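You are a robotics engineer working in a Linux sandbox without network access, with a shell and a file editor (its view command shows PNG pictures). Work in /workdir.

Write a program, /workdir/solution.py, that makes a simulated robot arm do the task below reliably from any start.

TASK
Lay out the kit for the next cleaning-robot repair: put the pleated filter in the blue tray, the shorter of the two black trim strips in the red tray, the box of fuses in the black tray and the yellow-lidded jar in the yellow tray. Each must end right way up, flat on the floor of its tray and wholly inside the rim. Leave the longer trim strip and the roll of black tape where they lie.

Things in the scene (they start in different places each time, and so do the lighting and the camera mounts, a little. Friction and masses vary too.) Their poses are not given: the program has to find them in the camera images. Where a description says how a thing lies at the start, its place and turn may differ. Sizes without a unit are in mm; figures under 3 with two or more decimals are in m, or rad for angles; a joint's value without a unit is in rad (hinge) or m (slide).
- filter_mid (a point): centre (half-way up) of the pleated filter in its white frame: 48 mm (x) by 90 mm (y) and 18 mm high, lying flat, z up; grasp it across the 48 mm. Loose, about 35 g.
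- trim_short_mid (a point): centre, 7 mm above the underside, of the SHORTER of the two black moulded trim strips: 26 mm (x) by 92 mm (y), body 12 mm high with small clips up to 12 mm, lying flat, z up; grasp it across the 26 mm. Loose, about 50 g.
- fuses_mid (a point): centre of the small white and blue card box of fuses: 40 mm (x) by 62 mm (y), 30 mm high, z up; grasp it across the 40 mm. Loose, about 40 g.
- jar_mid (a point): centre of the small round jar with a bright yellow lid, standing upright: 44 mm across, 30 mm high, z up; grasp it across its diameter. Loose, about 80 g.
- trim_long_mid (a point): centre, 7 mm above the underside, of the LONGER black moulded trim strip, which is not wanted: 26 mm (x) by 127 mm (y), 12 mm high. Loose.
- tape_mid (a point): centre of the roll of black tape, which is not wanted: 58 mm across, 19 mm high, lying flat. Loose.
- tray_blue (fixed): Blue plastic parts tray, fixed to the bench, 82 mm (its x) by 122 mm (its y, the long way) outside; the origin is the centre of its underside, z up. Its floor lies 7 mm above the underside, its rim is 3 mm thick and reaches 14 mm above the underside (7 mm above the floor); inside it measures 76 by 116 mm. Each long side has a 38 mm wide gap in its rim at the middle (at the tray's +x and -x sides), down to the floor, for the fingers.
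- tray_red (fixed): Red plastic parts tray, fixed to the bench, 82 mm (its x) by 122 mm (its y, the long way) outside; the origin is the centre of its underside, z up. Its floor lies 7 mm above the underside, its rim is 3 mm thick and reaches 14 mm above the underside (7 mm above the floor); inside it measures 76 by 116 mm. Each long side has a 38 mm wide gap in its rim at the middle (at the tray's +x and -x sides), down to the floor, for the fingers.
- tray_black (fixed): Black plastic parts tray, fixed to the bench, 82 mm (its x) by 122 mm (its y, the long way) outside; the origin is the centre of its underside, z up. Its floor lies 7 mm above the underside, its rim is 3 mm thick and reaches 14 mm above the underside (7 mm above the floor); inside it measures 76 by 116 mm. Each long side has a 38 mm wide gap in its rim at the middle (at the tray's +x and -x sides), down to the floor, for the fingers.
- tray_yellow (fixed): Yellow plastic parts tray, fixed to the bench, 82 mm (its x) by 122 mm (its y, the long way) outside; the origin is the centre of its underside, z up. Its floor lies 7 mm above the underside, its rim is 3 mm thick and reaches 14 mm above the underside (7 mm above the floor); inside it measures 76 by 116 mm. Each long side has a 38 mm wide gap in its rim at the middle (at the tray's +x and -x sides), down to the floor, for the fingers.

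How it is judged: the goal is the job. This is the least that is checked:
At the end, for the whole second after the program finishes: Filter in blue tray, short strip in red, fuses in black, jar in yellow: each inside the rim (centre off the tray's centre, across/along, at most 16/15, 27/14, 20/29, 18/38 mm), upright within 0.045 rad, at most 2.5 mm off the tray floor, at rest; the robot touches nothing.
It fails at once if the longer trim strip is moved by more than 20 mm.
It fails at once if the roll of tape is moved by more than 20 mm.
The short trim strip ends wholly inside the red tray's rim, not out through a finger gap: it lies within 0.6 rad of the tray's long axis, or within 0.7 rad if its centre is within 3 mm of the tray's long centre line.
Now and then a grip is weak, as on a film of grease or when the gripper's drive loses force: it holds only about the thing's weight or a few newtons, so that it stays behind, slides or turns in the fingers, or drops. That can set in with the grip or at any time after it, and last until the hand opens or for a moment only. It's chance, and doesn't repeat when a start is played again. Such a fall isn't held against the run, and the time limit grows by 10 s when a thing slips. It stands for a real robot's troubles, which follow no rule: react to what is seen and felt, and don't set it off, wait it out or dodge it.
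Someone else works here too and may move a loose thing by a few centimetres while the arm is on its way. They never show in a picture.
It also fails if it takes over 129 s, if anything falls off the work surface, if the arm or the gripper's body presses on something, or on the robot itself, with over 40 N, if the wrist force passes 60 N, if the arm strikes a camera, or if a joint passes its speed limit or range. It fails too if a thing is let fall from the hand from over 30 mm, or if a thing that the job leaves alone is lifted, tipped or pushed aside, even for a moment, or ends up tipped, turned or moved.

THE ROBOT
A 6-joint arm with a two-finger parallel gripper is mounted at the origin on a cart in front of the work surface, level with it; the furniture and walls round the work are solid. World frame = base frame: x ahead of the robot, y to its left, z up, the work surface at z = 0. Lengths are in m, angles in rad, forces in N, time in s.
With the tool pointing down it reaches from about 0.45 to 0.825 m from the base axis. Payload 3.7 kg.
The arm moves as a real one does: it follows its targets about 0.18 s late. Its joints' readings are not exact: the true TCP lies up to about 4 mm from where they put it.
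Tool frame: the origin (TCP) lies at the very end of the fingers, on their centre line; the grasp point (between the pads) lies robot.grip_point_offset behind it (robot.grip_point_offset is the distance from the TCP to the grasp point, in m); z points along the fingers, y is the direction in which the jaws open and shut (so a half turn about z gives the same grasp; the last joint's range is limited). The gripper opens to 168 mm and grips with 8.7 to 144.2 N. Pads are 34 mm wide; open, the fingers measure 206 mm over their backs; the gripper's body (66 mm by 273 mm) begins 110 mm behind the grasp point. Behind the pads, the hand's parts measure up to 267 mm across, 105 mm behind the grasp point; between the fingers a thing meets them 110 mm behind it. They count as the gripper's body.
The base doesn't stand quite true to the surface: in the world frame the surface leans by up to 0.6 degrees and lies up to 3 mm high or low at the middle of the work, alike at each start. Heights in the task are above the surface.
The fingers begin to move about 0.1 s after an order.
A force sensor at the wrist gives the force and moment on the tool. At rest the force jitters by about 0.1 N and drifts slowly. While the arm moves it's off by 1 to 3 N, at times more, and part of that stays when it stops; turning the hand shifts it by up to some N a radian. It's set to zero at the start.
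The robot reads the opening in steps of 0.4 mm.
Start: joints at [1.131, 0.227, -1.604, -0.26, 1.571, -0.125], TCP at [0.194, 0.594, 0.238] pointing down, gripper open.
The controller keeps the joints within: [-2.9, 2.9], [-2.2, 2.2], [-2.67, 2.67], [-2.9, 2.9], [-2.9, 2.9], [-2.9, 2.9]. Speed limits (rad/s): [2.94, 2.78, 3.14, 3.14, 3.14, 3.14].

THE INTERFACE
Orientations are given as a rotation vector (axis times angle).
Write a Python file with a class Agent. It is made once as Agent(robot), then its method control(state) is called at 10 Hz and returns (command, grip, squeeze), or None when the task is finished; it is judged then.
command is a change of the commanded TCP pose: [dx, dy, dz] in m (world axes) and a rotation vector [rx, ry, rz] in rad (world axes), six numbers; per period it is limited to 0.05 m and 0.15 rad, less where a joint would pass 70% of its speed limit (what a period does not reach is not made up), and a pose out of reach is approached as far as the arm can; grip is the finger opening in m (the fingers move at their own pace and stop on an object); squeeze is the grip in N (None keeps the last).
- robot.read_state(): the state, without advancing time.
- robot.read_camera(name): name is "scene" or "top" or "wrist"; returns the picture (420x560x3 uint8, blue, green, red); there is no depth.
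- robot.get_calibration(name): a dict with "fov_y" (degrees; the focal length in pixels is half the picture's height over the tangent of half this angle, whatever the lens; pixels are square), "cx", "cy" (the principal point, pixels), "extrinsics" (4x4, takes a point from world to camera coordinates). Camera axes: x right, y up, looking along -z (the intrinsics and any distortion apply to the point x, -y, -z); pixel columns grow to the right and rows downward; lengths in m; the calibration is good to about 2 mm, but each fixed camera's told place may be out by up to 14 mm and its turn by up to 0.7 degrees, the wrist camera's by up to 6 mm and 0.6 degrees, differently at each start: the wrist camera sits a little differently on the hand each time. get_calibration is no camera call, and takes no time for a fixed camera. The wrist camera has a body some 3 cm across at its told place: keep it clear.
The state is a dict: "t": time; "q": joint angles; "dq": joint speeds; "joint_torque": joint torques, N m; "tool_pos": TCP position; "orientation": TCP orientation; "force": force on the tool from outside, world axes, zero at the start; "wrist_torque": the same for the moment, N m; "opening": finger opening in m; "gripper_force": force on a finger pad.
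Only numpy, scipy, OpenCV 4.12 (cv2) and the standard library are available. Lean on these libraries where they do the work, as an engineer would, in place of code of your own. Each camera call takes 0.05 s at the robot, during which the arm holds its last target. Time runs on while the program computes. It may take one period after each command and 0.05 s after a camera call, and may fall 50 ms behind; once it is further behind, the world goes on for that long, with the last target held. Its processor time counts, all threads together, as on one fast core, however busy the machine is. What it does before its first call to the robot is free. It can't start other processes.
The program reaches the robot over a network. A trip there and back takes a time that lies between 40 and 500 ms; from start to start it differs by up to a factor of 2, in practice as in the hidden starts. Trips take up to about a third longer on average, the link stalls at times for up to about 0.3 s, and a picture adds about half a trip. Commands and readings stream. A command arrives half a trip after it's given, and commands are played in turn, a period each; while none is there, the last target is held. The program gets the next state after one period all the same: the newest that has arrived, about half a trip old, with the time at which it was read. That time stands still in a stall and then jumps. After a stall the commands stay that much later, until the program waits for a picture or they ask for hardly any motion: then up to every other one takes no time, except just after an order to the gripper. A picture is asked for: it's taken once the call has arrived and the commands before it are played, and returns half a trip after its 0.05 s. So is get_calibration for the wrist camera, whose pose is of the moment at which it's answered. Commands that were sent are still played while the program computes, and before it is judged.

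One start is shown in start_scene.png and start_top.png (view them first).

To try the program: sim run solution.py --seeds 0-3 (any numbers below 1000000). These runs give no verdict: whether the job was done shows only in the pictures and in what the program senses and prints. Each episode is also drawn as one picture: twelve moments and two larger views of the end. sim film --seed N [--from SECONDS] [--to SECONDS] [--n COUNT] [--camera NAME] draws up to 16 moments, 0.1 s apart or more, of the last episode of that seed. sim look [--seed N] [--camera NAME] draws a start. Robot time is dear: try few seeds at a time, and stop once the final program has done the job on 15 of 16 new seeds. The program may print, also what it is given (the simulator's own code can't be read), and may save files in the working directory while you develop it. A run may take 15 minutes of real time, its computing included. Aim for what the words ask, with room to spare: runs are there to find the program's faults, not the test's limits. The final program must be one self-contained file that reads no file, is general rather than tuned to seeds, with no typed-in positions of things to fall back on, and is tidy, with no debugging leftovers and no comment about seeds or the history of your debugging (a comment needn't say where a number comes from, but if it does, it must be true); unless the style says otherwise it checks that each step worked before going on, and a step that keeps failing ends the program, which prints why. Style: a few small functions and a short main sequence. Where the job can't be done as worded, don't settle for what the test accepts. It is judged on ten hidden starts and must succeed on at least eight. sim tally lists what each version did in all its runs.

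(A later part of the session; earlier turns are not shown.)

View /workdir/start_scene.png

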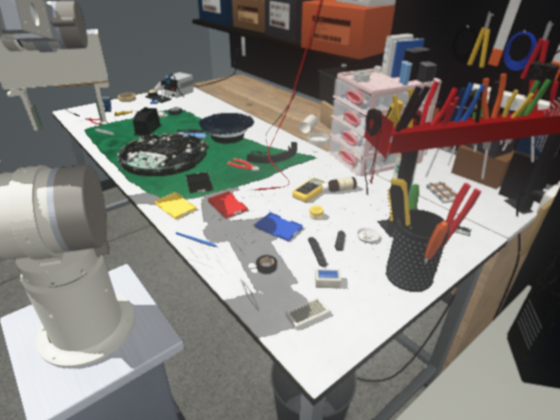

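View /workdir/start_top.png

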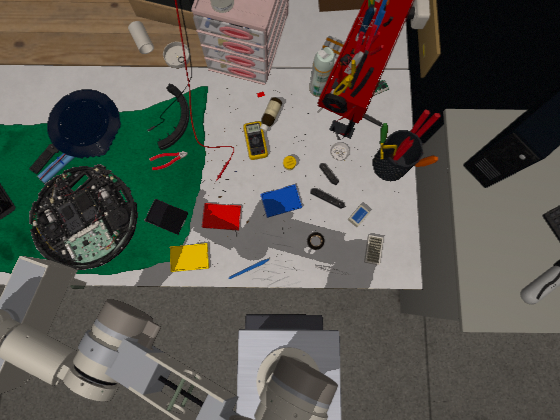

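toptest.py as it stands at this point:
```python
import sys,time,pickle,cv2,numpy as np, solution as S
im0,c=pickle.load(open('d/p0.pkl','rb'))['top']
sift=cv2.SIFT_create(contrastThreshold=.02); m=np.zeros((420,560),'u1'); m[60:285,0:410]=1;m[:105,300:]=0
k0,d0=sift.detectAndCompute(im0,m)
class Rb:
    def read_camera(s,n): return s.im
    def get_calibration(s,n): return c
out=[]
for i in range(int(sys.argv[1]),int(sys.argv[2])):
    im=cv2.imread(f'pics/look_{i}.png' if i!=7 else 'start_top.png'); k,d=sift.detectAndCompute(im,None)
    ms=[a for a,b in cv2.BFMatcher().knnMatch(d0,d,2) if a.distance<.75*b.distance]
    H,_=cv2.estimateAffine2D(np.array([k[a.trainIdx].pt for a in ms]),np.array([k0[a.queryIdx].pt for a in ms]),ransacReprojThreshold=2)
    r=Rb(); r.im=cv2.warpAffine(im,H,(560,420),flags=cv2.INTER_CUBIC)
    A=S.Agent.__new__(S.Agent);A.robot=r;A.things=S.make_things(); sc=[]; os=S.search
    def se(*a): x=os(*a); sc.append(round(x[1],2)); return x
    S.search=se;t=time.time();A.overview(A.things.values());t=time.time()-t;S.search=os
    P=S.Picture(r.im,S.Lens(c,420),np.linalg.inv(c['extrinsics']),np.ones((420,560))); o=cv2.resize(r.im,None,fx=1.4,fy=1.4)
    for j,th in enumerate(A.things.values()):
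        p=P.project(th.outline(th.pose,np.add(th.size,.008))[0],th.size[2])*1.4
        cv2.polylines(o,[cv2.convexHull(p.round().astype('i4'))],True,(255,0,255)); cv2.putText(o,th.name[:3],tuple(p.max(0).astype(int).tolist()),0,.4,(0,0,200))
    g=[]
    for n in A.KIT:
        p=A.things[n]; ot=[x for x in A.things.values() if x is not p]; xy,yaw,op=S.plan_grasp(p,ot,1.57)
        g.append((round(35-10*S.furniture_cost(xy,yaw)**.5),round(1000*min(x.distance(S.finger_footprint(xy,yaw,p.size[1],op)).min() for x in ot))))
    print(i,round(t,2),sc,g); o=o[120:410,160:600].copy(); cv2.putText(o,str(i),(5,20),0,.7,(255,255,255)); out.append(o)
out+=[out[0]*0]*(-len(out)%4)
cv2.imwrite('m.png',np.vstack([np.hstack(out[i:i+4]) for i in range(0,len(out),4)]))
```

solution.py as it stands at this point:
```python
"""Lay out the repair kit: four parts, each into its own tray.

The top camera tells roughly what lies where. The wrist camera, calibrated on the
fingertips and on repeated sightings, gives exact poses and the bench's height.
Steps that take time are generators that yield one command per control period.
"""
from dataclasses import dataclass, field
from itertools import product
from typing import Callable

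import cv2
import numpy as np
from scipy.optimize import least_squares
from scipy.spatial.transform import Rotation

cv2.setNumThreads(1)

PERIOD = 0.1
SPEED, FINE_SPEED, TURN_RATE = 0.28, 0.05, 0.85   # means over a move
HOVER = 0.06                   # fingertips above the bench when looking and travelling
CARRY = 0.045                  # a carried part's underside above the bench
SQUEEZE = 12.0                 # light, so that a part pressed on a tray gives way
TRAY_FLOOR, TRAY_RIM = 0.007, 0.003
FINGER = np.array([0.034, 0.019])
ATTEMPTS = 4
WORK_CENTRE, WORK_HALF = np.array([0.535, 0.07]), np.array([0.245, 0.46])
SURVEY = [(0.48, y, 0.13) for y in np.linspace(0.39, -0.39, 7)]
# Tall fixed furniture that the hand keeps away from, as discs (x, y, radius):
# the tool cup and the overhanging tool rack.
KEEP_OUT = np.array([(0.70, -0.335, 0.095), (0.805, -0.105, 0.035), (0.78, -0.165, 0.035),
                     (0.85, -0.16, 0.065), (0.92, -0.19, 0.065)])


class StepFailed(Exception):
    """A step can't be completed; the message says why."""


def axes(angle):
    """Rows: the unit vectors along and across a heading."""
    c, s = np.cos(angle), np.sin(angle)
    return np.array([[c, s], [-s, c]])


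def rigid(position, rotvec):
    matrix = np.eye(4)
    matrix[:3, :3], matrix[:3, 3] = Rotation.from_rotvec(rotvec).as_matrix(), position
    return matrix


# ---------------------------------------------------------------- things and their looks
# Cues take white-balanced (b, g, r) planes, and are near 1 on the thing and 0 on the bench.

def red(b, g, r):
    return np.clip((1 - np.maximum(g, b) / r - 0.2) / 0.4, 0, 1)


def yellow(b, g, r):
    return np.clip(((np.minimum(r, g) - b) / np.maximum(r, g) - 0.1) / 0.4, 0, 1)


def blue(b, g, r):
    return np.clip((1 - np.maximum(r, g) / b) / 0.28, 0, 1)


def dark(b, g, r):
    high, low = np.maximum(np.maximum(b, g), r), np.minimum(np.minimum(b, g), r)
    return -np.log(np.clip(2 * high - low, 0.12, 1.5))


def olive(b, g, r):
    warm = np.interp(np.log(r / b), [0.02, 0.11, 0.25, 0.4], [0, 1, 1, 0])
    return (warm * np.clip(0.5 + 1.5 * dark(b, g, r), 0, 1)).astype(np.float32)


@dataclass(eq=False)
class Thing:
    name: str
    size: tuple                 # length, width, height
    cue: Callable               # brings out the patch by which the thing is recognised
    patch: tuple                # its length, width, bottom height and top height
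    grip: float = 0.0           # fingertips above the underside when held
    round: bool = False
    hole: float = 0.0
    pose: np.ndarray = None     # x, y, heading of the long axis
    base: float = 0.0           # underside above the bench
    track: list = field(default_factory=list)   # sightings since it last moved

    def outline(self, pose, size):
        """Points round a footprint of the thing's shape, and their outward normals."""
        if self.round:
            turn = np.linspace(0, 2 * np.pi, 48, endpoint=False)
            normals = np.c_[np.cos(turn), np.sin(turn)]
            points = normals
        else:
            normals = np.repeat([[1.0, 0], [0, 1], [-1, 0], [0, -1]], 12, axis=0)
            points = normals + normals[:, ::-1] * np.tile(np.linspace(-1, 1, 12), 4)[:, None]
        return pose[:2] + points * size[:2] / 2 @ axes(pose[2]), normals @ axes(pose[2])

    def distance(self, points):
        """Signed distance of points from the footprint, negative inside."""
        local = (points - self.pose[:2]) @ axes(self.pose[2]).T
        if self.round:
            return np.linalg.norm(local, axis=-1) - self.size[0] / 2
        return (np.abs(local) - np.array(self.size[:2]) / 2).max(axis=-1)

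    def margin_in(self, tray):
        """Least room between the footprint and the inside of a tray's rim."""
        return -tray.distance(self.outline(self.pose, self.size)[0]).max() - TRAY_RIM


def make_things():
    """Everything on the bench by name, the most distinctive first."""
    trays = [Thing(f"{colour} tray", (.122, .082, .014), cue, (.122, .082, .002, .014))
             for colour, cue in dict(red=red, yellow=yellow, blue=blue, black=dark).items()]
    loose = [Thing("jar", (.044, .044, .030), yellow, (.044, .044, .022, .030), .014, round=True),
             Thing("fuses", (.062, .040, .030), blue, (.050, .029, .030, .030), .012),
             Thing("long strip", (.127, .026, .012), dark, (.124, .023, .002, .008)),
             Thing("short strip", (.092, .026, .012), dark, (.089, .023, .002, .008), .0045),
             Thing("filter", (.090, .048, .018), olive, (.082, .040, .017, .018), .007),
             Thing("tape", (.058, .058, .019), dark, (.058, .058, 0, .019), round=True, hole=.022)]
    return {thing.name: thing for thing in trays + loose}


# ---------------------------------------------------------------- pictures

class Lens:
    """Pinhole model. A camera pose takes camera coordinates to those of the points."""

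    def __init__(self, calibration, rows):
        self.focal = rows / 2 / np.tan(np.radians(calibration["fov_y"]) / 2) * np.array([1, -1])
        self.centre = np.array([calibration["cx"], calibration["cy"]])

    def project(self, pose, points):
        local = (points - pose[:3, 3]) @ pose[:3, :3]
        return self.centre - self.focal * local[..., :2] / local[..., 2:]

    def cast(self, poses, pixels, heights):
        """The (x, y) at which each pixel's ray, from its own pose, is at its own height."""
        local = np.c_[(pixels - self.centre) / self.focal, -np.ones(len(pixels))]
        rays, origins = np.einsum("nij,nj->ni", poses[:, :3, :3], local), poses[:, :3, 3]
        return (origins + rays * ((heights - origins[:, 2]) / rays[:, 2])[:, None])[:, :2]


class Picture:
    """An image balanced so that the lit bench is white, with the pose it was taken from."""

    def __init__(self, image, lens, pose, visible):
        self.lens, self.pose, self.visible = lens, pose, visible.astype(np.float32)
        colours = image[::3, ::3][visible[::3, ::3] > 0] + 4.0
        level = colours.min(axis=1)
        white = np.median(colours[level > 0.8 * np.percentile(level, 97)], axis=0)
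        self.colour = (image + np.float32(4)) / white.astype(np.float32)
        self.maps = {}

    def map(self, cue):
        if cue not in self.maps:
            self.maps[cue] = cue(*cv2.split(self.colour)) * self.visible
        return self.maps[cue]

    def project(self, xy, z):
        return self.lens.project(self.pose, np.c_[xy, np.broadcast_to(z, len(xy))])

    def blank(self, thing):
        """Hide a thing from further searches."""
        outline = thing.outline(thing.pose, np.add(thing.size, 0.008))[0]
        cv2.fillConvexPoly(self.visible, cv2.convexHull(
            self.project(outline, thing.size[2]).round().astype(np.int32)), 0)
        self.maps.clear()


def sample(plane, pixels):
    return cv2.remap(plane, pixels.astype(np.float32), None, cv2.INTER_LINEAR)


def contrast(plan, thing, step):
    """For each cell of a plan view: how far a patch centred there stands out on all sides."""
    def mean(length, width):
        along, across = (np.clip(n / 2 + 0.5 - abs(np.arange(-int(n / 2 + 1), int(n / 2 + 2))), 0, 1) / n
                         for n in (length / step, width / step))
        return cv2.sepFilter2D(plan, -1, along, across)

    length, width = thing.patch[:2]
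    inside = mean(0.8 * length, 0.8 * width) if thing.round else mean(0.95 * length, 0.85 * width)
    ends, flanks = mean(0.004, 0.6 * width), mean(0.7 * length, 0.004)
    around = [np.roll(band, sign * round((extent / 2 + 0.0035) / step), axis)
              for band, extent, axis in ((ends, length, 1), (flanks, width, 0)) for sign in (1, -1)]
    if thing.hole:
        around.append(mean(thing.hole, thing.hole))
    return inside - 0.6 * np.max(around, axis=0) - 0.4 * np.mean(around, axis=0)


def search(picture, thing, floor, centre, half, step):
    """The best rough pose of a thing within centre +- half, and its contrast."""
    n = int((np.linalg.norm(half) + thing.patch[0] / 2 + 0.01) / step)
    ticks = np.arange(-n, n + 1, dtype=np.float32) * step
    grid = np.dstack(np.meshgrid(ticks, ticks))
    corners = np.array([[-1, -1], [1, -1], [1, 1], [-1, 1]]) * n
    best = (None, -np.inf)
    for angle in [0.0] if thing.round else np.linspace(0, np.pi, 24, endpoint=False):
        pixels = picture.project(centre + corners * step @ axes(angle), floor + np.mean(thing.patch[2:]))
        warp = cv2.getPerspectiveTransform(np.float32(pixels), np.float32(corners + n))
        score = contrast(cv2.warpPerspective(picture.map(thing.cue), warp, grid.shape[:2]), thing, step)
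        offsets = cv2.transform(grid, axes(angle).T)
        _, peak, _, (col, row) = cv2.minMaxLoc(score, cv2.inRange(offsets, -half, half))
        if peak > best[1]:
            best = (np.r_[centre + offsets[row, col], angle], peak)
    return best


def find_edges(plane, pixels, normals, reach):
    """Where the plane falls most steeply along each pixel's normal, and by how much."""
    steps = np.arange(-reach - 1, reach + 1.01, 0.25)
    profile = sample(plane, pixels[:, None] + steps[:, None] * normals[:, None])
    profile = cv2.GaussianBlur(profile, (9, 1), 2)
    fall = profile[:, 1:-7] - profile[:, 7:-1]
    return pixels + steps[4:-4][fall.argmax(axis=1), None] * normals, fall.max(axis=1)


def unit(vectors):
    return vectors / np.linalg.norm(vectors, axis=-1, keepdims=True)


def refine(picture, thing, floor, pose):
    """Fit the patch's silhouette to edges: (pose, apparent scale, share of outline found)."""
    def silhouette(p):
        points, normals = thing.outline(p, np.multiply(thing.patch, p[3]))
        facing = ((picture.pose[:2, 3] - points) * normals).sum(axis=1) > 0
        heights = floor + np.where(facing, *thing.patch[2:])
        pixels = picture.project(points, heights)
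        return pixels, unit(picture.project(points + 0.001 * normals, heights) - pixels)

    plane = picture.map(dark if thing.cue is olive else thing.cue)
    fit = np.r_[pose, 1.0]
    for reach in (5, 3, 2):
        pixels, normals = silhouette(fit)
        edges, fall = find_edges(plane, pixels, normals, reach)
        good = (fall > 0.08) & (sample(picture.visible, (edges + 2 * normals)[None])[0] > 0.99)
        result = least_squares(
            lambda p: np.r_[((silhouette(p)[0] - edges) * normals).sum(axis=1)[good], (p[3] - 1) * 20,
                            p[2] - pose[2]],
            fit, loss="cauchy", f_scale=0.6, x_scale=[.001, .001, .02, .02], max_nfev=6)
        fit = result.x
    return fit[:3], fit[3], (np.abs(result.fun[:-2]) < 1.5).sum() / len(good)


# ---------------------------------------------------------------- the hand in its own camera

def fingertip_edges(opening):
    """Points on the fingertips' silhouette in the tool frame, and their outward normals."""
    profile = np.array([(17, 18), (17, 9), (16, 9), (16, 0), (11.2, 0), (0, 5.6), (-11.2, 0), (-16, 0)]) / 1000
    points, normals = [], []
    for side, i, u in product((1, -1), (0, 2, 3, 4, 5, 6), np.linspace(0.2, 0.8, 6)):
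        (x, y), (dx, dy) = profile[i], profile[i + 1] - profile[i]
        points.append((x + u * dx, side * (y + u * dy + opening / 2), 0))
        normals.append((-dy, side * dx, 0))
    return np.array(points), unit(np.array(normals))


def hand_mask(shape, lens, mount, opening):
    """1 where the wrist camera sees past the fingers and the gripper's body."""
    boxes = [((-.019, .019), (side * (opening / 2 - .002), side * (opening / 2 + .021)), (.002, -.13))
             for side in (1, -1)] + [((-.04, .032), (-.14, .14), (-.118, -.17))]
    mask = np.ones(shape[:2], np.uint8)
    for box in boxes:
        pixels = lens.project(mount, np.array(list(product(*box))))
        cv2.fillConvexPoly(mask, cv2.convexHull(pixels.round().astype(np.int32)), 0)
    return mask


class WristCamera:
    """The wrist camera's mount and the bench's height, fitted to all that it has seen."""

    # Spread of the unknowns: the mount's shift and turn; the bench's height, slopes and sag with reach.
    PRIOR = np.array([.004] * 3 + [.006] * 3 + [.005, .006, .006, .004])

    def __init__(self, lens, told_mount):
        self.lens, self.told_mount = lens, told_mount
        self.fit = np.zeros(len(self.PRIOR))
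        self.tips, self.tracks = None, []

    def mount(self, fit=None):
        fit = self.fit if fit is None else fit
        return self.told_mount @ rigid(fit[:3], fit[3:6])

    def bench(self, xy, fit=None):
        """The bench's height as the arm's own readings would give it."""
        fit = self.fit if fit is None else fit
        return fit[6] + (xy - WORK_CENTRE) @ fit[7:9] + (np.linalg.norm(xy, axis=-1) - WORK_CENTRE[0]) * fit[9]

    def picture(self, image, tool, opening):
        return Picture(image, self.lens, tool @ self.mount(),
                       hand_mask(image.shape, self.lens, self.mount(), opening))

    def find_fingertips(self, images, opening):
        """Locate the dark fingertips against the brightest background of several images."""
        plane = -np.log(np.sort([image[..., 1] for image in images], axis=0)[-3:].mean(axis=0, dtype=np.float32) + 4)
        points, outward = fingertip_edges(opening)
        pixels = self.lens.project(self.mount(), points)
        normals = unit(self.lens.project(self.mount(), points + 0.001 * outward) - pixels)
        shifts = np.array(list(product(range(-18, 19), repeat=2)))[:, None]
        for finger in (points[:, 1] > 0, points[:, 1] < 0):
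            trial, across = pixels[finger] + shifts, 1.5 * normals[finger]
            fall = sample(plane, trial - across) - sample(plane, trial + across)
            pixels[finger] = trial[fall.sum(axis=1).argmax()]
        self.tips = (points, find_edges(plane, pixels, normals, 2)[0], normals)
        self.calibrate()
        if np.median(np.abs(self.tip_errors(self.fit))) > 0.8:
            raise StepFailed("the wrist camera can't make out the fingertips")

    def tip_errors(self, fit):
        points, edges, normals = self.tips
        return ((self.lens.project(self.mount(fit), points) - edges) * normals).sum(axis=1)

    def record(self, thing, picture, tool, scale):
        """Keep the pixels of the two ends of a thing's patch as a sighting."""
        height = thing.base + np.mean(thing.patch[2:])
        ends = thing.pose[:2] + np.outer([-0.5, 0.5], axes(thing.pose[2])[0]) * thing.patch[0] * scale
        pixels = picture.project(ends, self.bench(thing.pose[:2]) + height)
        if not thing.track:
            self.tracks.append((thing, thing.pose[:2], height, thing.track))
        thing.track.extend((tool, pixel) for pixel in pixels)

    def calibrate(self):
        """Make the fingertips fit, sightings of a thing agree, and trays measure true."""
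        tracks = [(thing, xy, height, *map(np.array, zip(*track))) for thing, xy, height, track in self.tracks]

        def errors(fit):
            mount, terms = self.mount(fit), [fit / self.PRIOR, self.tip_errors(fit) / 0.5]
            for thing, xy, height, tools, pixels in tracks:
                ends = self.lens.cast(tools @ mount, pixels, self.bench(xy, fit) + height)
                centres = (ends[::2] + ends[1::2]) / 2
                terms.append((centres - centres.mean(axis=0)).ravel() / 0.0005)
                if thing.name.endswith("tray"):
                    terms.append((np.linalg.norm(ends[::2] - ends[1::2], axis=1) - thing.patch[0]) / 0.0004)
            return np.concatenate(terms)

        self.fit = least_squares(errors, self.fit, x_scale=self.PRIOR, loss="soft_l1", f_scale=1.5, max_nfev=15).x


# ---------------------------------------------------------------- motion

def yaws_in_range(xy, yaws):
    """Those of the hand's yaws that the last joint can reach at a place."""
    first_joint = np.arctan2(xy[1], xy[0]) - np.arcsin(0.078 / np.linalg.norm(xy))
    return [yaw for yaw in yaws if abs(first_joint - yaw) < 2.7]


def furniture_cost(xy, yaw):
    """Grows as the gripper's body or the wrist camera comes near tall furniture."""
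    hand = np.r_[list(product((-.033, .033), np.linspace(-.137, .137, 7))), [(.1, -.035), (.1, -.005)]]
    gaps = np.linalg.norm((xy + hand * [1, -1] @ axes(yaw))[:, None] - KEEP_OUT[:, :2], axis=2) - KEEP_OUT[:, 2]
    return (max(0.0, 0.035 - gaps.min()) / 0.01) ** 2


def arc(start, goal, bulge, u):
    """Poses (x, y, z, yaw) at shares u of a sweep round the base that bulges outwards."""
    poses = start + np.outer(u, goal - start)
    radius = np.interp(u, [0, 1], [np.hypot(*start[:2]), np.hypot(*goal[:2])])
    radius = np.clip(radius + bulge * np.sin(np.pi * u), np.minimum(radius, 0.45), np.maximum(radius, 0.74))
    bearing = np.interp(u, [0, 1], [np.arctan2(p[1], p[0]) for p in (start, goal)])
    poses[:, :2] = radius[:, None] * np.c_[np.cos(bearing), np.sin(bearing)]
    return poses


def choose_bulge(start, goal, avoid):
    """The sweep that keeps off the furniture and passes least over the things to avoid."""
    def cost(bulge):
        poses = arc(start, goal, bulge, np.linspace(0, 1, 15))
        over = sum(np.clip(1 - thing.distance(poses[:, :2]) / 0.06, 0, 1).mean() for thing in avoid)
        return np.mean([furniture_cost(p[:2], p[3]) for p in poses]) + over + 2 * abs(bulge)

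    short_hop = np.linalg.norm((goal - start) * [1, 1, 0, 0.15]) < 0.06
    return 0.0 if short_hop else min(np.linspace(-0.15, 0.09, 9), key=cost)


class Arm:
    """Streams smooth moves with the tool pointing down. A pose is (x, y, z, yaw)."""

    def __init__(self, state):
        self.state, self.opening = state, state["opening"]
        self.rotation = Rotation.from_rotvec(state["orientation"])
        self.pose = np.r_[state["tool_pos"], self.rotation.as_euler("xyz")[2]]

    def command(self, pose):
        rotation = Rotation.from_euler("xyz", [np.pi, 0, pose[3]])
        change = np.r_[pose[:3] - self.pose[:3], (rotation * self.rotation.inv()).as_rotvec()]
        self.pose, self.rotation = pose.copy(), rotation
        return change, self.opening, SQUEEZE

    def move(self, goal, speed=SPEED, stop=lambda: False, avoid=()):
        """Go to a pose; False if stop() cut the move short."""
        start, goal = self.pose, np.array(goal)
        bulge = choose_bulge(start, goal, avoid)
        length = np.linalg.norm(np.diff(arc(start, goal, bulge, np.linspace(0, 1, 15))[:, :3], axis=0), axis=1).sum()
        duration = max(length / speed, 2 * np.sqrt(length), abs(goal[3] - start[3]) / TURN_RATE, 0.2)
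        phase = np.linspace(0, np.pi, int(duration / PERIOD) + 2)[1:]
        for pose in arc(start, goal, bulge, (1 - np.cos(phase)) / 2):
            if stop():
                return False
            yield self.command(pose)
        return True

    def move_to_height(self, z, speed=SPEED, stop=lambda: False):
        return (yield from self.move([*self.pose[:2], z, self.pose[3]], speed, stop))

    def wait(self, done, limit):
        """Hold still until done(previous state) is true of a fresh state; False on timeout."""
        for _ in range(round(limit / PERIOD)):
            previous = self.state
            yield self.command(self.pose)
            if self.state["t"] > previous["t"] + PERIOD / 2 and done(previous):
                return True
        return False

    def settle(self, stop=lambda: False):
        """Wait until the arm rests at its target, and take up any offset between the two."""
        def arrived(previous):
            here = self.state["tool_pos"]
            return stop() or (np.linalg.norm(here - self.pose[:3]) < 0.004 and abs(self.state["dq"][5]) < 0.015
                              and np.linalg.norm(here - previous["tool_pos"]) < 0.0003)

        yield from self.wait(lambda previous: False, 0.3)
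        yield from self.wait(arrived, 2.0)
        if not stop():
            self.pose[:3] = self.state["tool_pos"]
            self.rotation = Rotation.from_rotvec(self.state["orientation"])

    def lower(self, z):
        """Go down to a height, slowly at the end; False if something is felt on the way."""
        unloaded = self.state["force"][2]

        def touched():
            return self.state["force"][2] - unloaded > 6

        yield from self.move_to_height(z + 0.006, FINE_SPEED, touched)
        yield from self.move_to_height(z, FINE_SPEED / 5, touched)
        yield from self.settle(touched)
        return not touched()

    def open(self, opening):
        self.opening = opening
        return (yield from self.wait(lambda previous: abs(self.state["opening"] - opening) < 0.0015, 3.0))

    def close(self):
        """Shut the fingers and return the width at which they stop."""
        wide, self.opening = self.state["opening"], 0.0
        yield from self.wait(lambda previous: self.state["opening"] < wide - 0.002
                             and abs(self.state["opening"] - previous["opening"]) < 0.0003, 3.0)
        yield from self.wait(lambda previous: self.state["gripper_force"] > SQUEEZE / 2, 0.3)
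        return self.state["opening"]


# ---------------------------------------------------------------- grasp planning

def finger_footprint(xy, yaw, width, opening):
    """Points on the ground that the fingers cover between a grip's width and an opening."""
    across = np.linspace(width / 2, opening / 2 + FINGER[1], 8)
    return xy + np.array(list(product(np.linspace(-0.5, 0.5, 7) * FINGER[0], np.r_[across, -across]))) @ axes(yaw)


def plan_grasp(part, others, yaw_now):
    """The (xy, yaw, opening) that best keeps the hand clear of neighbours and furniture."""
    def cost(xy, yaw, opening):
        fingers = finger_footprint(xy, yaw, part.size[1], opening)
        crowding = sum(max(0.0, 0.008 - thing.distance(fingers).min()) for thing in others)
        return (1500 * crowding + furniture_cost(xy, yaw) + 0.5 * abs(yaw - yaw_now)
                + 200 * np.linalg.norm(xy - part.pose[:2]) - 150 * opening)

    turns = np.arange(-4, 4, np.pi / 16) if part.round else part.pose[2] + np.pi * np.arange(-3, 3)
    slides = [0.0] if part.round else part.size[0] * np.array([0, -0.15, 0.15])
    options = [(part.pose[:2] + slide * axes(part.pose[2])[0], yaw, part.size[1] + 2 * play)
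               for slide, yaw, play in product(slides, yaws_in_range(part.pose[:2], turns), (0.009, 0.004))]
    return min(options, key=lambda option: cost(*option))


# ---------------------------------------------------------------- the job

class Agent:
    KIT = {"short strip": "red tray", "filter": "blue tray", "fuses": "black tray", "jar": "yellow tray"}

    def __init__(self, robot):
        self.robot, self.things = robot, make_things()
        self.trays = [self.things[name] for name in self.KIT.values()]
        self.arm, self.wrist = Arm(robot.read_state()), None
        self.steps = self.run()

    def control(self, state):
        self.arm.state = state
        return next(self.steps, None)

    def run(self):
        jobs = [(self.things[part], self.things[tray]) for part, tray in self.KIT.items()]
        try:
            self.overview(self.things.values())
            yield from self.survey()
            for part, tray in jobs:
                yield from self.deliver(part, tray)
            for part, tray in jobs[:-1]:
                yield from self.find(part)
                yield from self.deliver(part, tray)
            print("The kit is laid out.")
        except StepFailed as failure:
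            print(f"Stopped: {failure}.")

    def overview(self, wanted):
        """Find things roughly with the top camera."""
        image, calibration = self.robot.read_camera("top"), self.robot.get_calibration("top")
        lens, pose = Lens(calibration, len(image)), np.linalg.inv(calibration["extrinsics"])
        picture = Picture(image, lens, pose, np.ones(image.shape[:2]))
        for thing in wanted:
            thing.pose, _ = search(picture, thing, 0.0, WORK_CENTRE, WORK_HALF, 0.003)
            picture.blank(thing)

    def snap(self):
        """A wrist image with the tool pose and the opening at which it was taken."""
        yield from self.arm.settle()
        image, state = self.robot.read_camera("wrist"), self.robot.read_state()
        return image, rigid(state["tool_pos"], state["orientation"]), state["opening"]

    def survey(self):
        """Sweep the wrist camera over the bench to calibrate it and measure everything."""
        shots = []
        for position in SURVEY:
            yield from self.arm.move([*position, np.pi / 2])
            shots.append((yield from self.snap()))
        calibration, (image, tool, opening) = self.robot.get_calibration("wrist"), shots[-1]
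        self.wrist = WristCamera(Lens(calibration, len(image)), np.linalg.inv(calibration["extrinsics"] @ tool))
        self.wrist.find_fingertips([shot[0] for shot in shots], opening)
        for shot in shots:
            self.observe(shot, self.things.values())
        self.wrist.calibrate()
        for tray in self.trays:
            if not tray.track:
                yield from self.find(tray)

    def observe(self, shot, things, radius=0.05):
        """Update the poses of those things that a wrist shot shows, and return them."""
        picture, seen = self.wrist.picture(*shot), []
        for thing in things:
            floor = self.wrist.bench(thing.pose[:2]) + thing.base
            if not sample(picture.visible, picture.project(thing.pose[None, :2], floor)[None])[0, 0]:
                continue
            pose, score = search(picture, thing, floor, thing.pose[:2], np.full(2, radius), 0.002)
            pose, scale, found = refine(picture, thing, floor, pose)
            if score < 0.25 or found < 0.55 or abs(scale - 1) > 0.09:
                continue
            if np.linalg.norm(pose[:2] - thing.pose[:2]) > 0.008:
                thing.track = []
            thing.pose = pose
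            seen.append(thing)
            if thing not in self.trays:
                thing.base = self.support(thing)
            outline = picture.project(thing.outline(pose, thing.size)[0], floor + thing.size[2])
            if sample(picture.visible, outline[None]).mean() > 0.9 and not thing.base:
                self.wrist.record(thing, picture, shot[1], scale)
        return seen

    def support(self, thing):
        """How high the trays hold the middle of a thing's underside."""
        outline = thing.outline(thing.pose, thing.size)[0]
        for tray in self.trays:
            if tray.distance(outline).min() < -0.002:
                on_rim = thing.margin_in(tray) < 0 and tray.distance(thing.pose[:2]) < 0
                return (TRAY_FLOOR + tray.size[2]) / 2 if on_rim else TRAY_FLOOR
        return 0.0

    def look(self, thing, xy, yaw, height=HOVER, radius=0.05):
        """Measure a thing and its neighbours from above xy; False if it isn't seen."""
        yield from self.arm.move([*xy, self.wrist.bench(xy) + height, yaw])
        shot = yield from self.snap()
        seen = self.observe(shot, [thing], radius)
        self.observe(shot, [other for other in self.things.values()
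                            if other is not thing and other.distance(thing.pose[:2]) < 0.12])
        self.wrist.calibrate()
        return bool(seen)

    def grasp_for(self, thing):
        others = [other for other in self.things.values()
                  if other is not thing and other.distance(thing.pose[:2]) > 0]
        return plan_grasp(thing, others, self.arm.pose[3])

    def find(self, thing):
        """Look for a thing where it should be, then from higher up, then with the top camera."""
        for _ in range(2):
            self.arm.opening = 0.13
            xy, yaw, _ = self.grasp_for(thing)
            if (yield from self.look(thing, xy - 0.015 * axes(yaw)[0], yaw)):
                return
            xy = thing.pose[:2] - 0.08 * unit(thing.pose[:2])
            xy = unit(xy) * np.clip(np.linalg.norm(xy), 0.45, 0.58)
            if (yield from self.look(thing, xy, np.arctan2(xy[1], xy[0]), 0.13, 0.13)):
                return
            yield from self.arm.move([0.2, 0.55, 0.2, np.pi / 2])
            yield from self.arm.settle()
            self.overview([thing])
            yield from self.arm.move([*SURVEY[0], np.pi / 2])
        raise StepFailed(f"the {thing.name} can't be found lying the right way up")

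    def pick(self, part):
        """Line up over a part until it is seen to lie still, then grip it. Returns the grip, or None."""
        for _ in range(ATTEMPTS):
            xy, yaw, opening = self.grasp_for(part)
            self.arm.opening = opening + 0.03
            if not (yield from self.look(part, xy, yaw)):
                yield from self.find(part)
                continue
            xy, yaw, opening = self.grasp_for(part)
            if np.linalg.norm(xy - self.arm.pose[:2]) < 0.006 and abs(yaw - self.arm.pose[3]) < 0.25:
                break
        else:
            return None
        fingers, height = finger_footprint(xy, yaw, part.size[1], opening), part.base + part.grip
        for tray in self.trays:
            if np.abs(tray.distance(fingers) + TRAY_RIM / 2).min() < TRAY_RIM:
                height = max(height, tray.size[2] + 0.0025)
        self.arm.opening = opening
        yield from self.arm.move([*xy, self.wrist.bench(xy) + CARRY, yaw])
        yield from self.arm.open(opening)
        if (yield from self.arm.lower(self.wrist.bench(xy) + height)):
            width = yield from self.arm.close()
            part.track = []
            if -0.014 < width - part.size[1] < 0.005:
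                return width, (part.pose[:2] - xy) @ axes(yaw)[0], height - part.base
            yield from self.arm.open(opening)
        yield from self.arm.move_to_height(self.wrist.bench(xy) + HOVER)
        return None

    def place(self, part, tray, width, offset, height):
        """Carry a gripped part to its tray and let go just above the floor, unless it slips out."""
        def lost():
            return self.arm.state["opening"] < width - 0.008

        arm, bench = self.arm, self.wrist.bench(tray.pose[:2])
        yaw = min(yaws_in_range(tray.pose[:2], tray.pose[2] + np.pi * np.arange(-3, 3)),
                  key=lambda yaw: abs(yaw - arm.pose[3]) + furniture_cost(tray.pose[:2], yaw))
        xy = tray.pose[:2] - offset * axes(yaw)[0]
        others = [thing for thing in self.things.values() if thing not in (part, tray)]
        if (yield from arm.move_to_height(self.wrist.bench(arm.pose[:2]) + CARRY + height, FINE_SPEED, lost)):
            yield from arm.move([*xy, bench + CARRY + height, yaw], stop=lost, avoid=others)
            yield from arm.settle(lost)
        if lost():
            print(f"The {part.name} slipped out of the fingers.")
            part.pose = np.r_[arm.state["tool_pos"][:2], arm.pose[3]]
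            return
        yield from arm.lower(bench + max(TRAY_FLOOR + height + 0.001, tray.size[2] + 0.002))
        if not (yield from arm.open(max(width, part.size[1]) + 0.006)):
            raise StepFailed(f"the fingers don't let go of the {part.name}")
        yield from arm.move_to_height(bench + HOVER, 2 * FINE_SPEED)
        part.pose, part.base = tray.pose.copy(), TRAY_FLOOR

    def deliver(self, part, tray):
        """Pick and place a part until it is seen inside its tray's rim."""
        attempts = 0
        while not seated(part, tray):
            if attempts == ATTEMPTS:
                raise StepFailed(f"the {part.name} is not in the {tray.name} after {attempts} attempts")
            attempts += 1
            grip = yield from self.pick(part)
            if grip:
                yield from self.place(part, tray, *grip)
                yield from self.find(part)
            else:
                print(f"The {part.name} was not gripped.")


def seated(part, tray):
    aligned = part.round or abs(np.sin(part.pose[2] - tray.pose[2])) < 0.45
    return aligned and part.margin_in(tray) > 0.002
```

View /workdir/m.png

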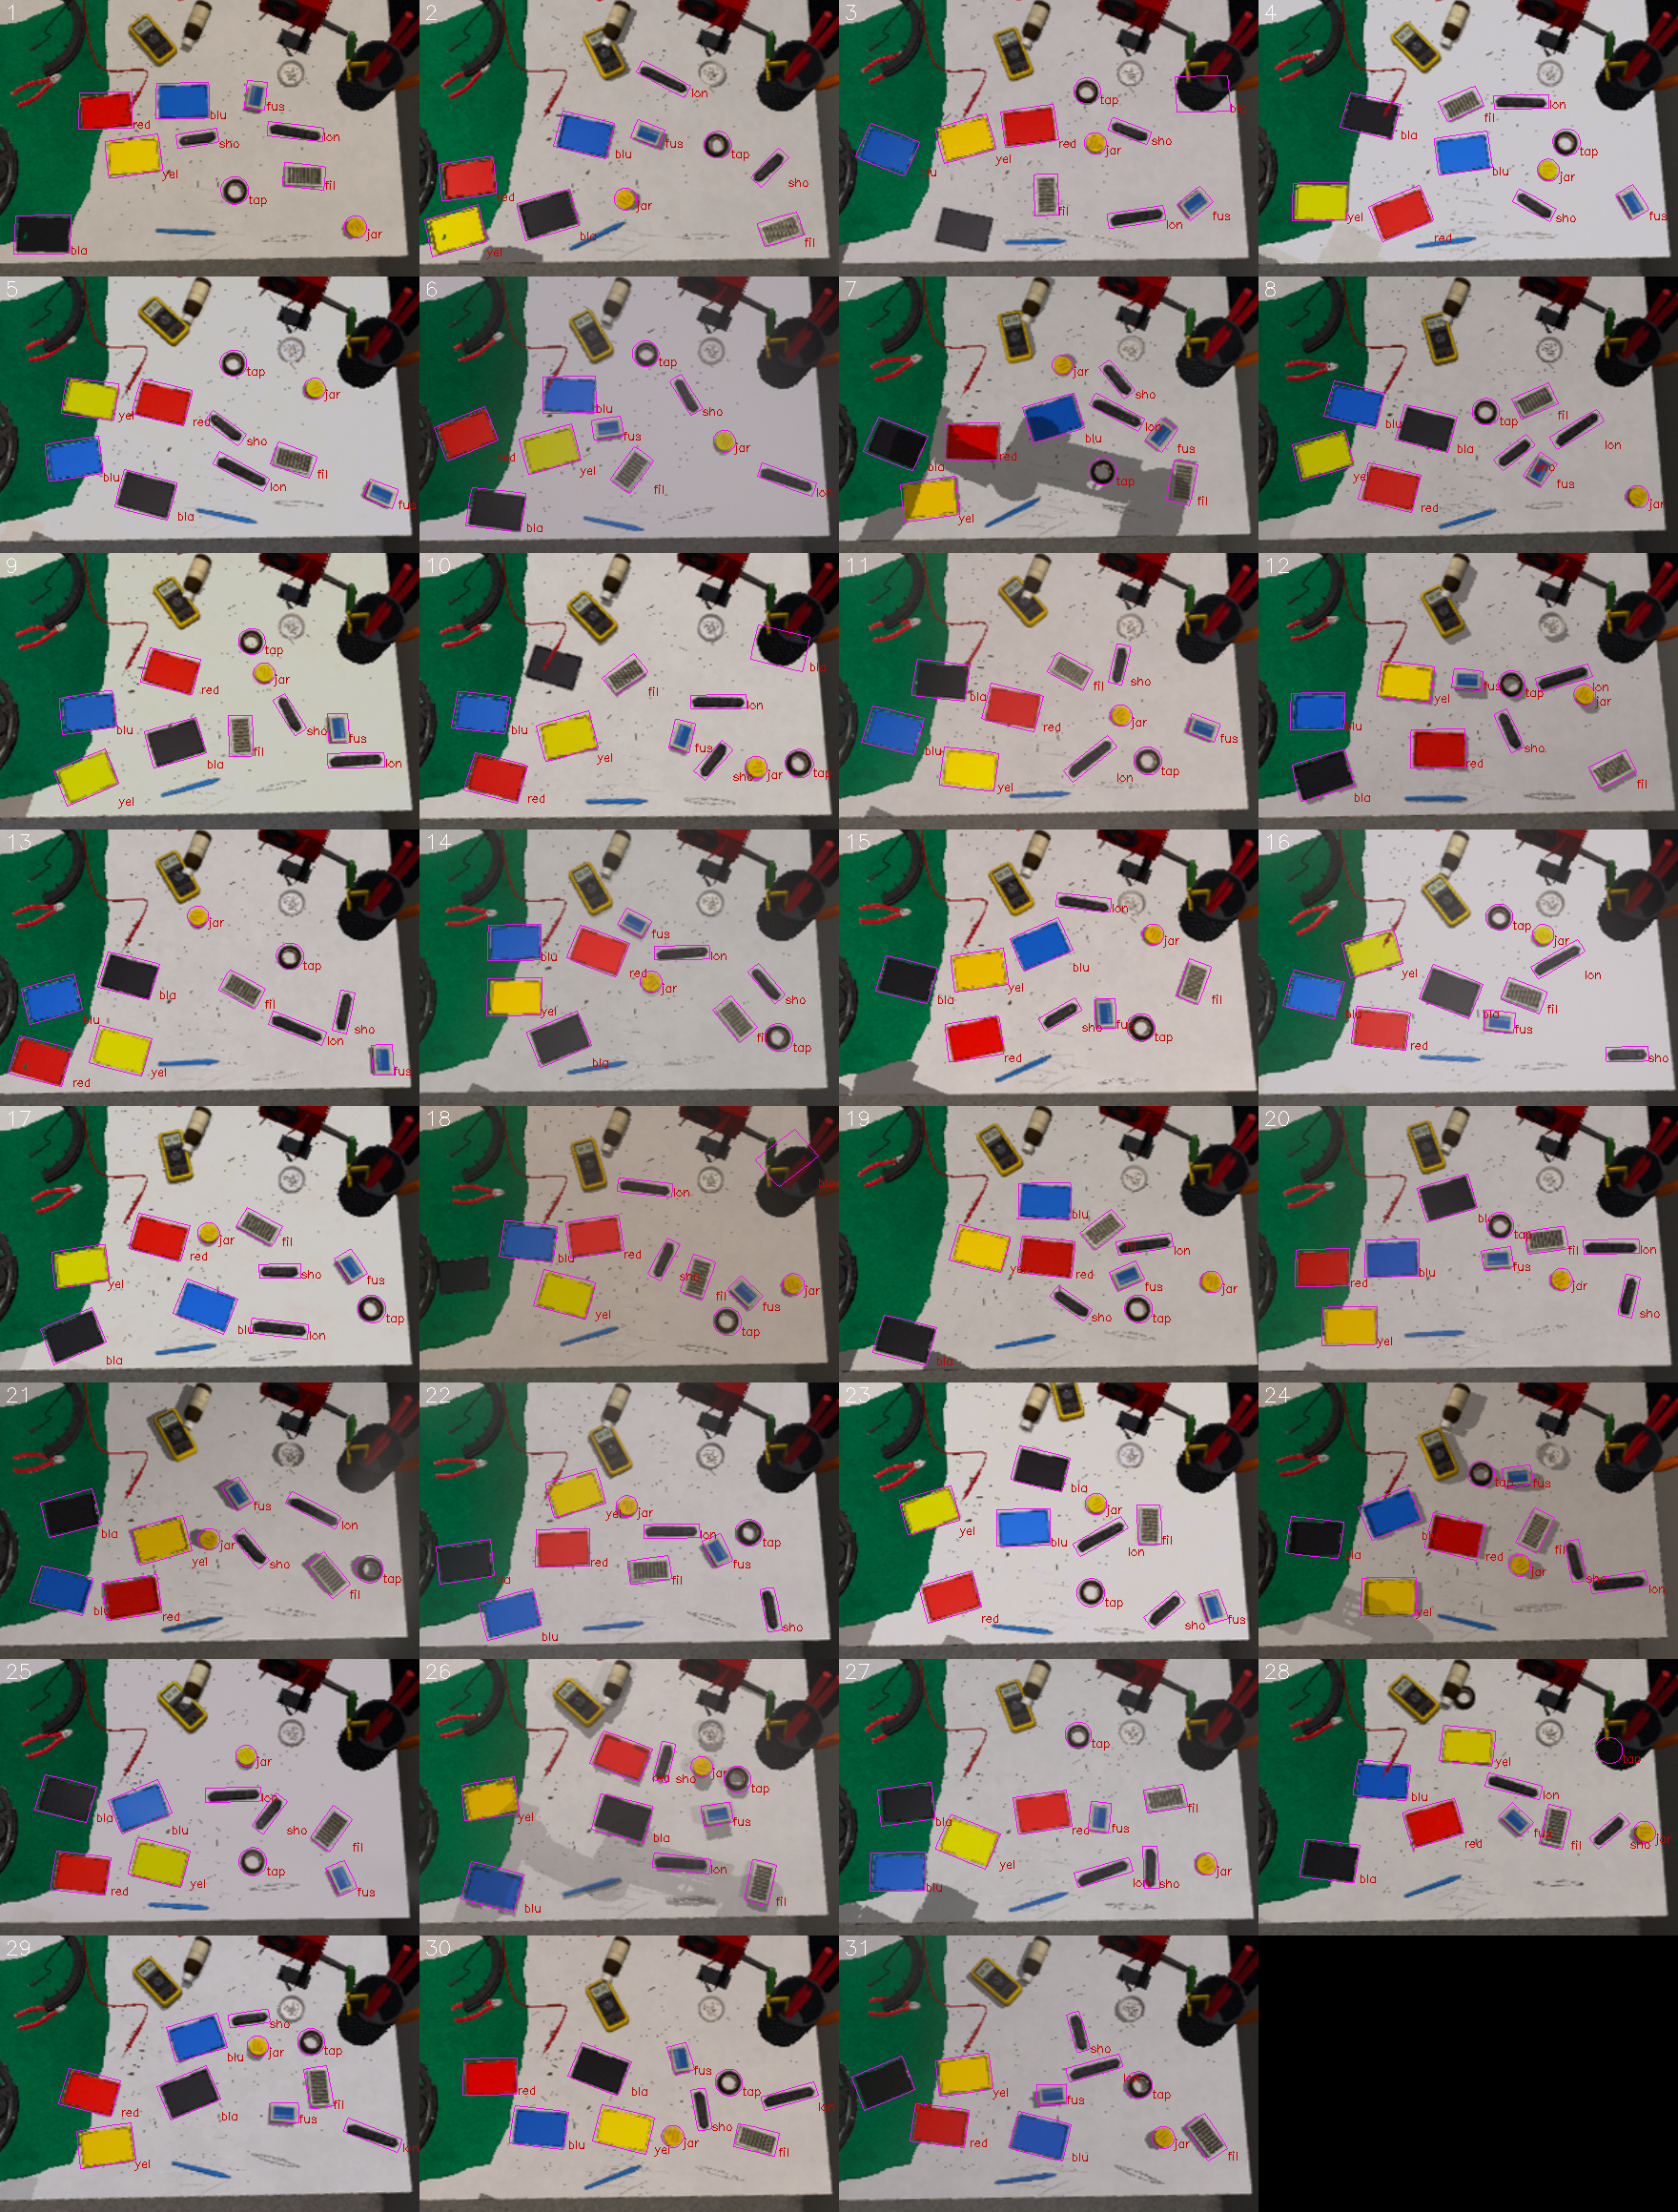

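```bash
cd /workdir; python3 - <<'E'
s=open('solution.py').read()
s=s.replace('''    inside = mean(0.8 * length, 0.8 * width) if thing.round else mean(0.95 * length, 0.85 * width)
    ends, flanks = mean(0.004, 0.6 * width), mean(0.7 * length, 0.004)
''','''    core = (0.8 * length, 0.8 * width) if thing.round else (0.95 * length, 0.85 * width)
    inside, ends, flanks = mean(plan, *core), mean(plan, 0.004, 0.6 * width), mean(plan, 0.7 * length, 0.004)
''').replace("def mean(length, width):","def mean(values, length, width):").replace("sepFilter2D(plan,","sepFilter2D(values,")
s=s.replace('''        around.append(mean(thing.hole, thing.hole))
''','''        around.append(mean(plan, thing.hole, thing.hole))
    else:
        inside -= 0.5 * np.sqrt(np.abs(mean(plan * plan, *core) - inside ** 2))
''').replace("how far a patch centred there stands out on all sides","how evenly a patch centred there stands out on all sides")
s=s.replace('''    def blank(self, thing):
        """Hide a thing from further searches."""
        outline = thing.outline(thing.pose, np.add(thing.size, 0.008))[0]
        cv2.fillConvexPoly(self.visible, cv2.convexHull(
            self.project(outline, thing.size[2]).round().astype(np.int32)), 0)
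''','''    def blank(self, outline, z):
        """Hide what is inside an outline from further searches."""
        erase(self.visible, self.project(outline, z))
''').replace('''def sample(plane''','''def erase(mask, pixels):
    cv2.fillConvexPoly(mask, cv2.convexHull(pixels.round().astype(np.int32)), 0)


def sample(plane''').replace('''        pixels = lens.project(mount, np.array(list(product(*box))))
        cv2.fillConvexPoly(mask, cv2.convexHull(pixels.round().astype(np.int32)), 0)
''','''        erase(mask, lens.project(mount, np.array(list(product(*box)))))
''').replace("picture.blank(thing)","picture.blank(thing.outline(thing.pose, np.add(thing.size, 0.008))[0], thing.size[2])")
s=s.replace('''        for thing in wanted:
''','''        for x, y, radius in KEEP_OUT:
            picture.blank([x, y] + radius * CIRCLE, 0.0)
        for thing in wanted:
''').replace('''            turn = np.linspace(0, 2 * np.pi, 48, endpoint=False)
            normals = np.c_[np.cos(turn), np.sin(turn)]
            points = normals
''','''            points = normals = CIRCLE
''').replace('''

class StepFailed''','''CIRCLE = np.array([(np.cos(a), np.sin(a)) for a in np.linspace(0, 2 * np.pi, 48, endpoint=False)])


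class StepFailed''')
s=s.replace("np.array([0.535, 0.07]), np.array([0.245, 0.46])","np.array([0.535, 0.085]), np.array([0.245, 0.475])\nREACH = 0.79")
s=s.replace('''        _, peak, _, (col, row) = cv2.minMaxLoc(score, cv2.inRange(offsets, -half, half))
''','''        in_reach = cv2.magnitude(*cv2.split(offsets + np.float32(centre))) < REACH
        _, peak, _, (col, row) = cv2.minMaxLoc(score, cv2.inRange(offsets, -half, half) * in_reach)
''')
open('solution.py','w').write(s)
s=open('toptest.py').read()
s=s.replace("def se(*a): x=os(*a); sc.append(round(x[1],2)); return x","""def se(*a):
        import copy
        x=os(*a); p=copy.deepcopy(a[0]); p.blank(a[1].outline(x[0],np.add(a[1].size,.008))[0],a[1].size[2]); sc.append('%d/%d'%(100*x[1],100*os(p,*a[1:])[1])); return x""").replace("sc,g)","*sc)")
open('toptest.py','w').write(s)
E
python3 toptest.py 1 32
cat > log.py <<'E'


import pickle, time, os
np.set_printoptions(precision=4,suppress=True,linewidth=220)
_A=Agent; _search=search; _refine=refine; LAST={}
def search(p,t,*a):
    r=_search(p,t,*a); LAST[t.name]=[r[1]]; return r
def refine(p,t,*a):
    r=_refine(p,t,*a); LAST.setdefault(t.name,[0]).extend([r[1],r[2],r[0]]); return r
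class Agent(_A):
    def __init__(s,r):
        _A.__init__(s,r); s.id='%d'%(r.get_calibration('top')['cx']*1000); print('id',s.id); s.L={'shots':[],'ann':[],'st':[]}
    def p(s,*a): print('%.1f'%s.arm.state['t'],*a)
    def save(s): pickle.dump(s.L,open(f'd/r{s.id}.pkl','wb'))
    def control(s,st):
        c=_A.control(s,st); s.L['st'].append((st,s.arm.pose.copy(),s.arm.opening))
        if st['force'][2]>4: s.p('FORCE',st['force'],st['tool_pos'])
        if c is None: s.save()
        return c
    def observe(s,shot,things,*a):
        things=list(things); LAST.clear(); P=s.wrist.picture(*shot); seen=_A.observe(s,shot,things,*a)
        if not s.L['shots'] or s.L['shots'][-1] is not shot: s.L['shots'].append(shot); s.L['ann'].append(shot[0].copy()); first=True
        else: first=False
        o=s.L['ann'][-1]; txt=[]
        for t in things:
            if len(LAST.get(t.name,[]))>1:
                l=LAST[t.name]; txt.append('%s%s %.2f %.3f %.2f'%(t.name[:4],'' if t in seen else '!',*l[:3]))
                px=P.project(t.outline(l[3],t.size)[0],s.wrist.bench(l[3][:2])+t.base+t.size[2]); cv2.polylines(o,[cv2.convexHull(px.round().astype('i4'))],True,(0,255,0) if t in seen else (255,0,255))
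        if first and len(things)==1: s.p('see',*txt,things[0].pose,'bench %.1f'%(1000*s.wrist.bench(things[0].pose[:2])))
        elif VERB: s.p(' | '.join(txt))
        return seen
    def survey(s):
        yield from _A.survey(s); w=s.wrist; s.L['cal']=(w.lens.focal,w.lens.centre,w.told_mount); s.L['poses']={k:t.pose for k,t in s.things.items()}
        s.p('fit',(w.fit*1000).round(1),'tip %.2f'%np.median(abs(w.tip_errors(w.fit))),[len(t.track)//2 for t in s.things.values()]); s.save()
    def place(s,part,tray,*g):
        s.p('grip',part.name,np.array(g)); yield from _A.place(s,part,tray,*g)
    def deliver(s,part,tray):
        yield from _A.deliver(s,part,tray); s.p('OK',part.name,((part.pose-tray.pose)[:2]@axes(tray.pose[2]).T*1000).round(1),'%.2f'%np.sin(part.pose[2]-tray.pose[2])); s.save()
E
cat > show.py <<'E'
import sys,pickle,cv2,numpy as np
L=pickle.load(open(f'd/r{sys.argv[1]}.pkl','rb')); D=[a[:300] for a in L['ann']][int(sys.argv[2]) if len(sys.argv)>2 else 0:]; D+=[D[0]*0]*(-len(D)%3)
cv2.imwrite('m.png',np.vstack([np.hstack(D[i:i+3]) for i in range(0,len(D),3)]))
E
(cat solution.py; echo VERB=1; cat log.py) > dev.py; sim run dev.py --seeds 1
```

```text
1 2.42 80/0 80/2 78/20 145/18 69/13 83/22 101/55 100/32 70/0 58/26
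2 2.26 89/0 91/9 84/11 98/17 71/9 82/21 108/54 86/34 67/4 52/30
3 2.45 87/0 90/6 87/15 81/21 53/6 87/21 105/57 100/38 80/0 54/27
4 2.36 87/0 78/5 87/3 105/18 63/20 85/20 102/48 81/35 65/14 56/24
5 2.56 93/0 86/5 88/2 107/18 64/20 83/19 101/46 83/36 56/15 56/24
6 2.41 94/0 85/5 73/1 108/23 69/10 77/21 75/50 63/30 76/4 32/21
7 2.13 87/0 83/12 81/19 170/29 56/7 83/22 85/50 94/34 63/2 46/40
8 2.07 95/0 93/12 84/14 117/30 66/4 85/19 105/59 109/39 78/2 61/44
9 2.31 88/0 87/8 75/3 102/17 59/15 88/21 107/52 90/32 74/23 52/25
10 2.42 93/0 78/10 89/15 70/33 64/20 84/23 119/52 93/31 72/4 56/31
11 2.33 91/0 93/6 91/2 108/13 76/17 78/20 85/49 86/25 73/2 47/19
12 2.06 85/0 82/12 82/25 115/26 58/11 75/22 104/61 89/38 69/4 45/32
13 2.0 87/0 90/13 85/13 128/18 48/11 88/21 124/57 103/44 69/0 64/22
14 2.22 89/0 88/7 84/3 87/25 71/9 83/21 74/37 70/28 71/6 44/22
15 2.31 81/0 76/8 77/27 133/33 56/12 88/22 103/47 88/34 64/1 51/35
16 2.5 93/0 75/4 90/0 68/24 67/12 82/21 65/40 67/26 74/11 36/18
17 2.55 91/0 89/8 80/27 127/20 53/7 87/20 123/57 98/40 79/2 61/26
18 2.64 93/0 90/7 83/6 45/18 65/5 82/20 79/39 72/41 60/4 42/26
19 2.63 90/0 81/5 73/18 109/18 54/13 87/22 113/59 98/33 70/0 53/27
20 2.61 90/0 92/2 78/6 108/19 64/6 82/22 103/54 97/24 67/3 51/18
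21 2.46 93/0 91/10 89/15 148/21 56/10 78/22 76/58 98/34 32/2 23/21
22 2.41 90/0 81/5 87/4 90/30 68/7 85/21 75/48 88/23 65/9 51/18
23 2.55 93/0 78/2 78/4 134/17 55/2 87/21 95/56 97/25 77/10 55/24
24 2.55 90/0 86/10 80/30 142/32 67/7 84/20 102/44 81/31 71/5 47/40
25 2.47 94/0 93/7 78/10 105/19 48/22 79/21 108/60 79/31 85/4 46/26
26 2.37 92/0 83/2 89/0 69/17 66/15 80/21 50/35 55/24 55/4 31/18
27 2.31 90/0 87/6 84/13 123/15 66/5 82/21 76/41 74/31 76/2 38/25
28 2.46 89/0 77/2 67/27 142/19 60/18 81/22 103/61 108/33 69/1 24/24
29 2.43 93/0 91/5 77/10 108/18 63/19 86/20 115/55 98/33 66/3 61/26
30 2.52 86/0 86/6 79/18 134/33 70/9 80/22 119/62 105/39 73/4 58/39
31 2.41 92/0 86/4 81/0 137/24 67/15 86/22 93/40 75/24 66/5 44/18
seed 1: stopped at 29.11 s: the arm or the gripper's body pressed on something with over 40 N (gripper body/arm wrist3 on lead_red_c0) (29.11 s, 2.13 s of it while the program computed)
  peaks (forces smoothed over 0.04 s; joint_speed as a share of its limit): {'wrist_N': 51.04, 'joint_speed': 0.46}
  printed:
    id 275716
    14.3 blac 1.20 0.973 0.77
    14.3 red  0.67 0.960 0.65 | yell 0.79 0.972 0.67 | blac 0.90 0.968 0.56
    14.3 red  0.68 0.975 0.62 | yell 0.87 0.977 0.90 | blue! 0.37 1.009 0.06 | shor! 0.65 0.985 0.52
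    14.3 blue 0.66 0.981 0.92 | shor 0.59 0.956 0.67 | tape 0.53 0.943 1.00
    14.3 fuse 0.83 0.987 1.00 | long 0.72 0.990 0.56 | shor! 0.50 0.989 0.33 | filt 0.62 0.990 0.65 | tape! 0.24 0.950 1.00
    14.3 fuse 0.84 0.991 0.98 | long 0.66 0.969 0.69 | filt 0.51 0.982 0.98
    14.3 jar 0.84 0.993 1.00 | long! 0.28 0.969 0.35 | filt! 0.39 0.996 0.46
    18.6 see red  0.66 1.001 0.88 [0.6467 0.2922 1.6634] bench -7.6
    18.6 
    18.6 FORCE [-8.3328 -1.1899  7.0966] [0.6434 0.2764 0.0524]
    19.1 FORCE [-8.3112 -1.6374  7.097 ] [0.6434 0.2765 0.0524]
    19.1 FORCE [-7.8672 -2.6556  7.0567] [0.6434 0.2765 0.0524]
    21.1 see blac 1.00 1.002 0.98 [0.347  0.4359 1.5406] bench -8.8
    21.1 
    21.1 fit [ 3.8  2.4  0.6  2.5 -0.9 -3.7 -6.1  0.5 -6.1  0.3] tip 0.18 [1, 1, 1, 1, 1, 2, 1, 1, 1, 1]
    23.5 see shor 0.65 0.995 0.62 [0.5726 0.0688 1.7162] bench -5.9
    23.5 yell! 0.49 0.993 0.35 | blue! 0.36 1.013 0.50
    27.0 grip short strip [0.0228 0.     0.0045]
seed 1 drawn, picture: /workdir/pics/film_3_1.png
1 run
```

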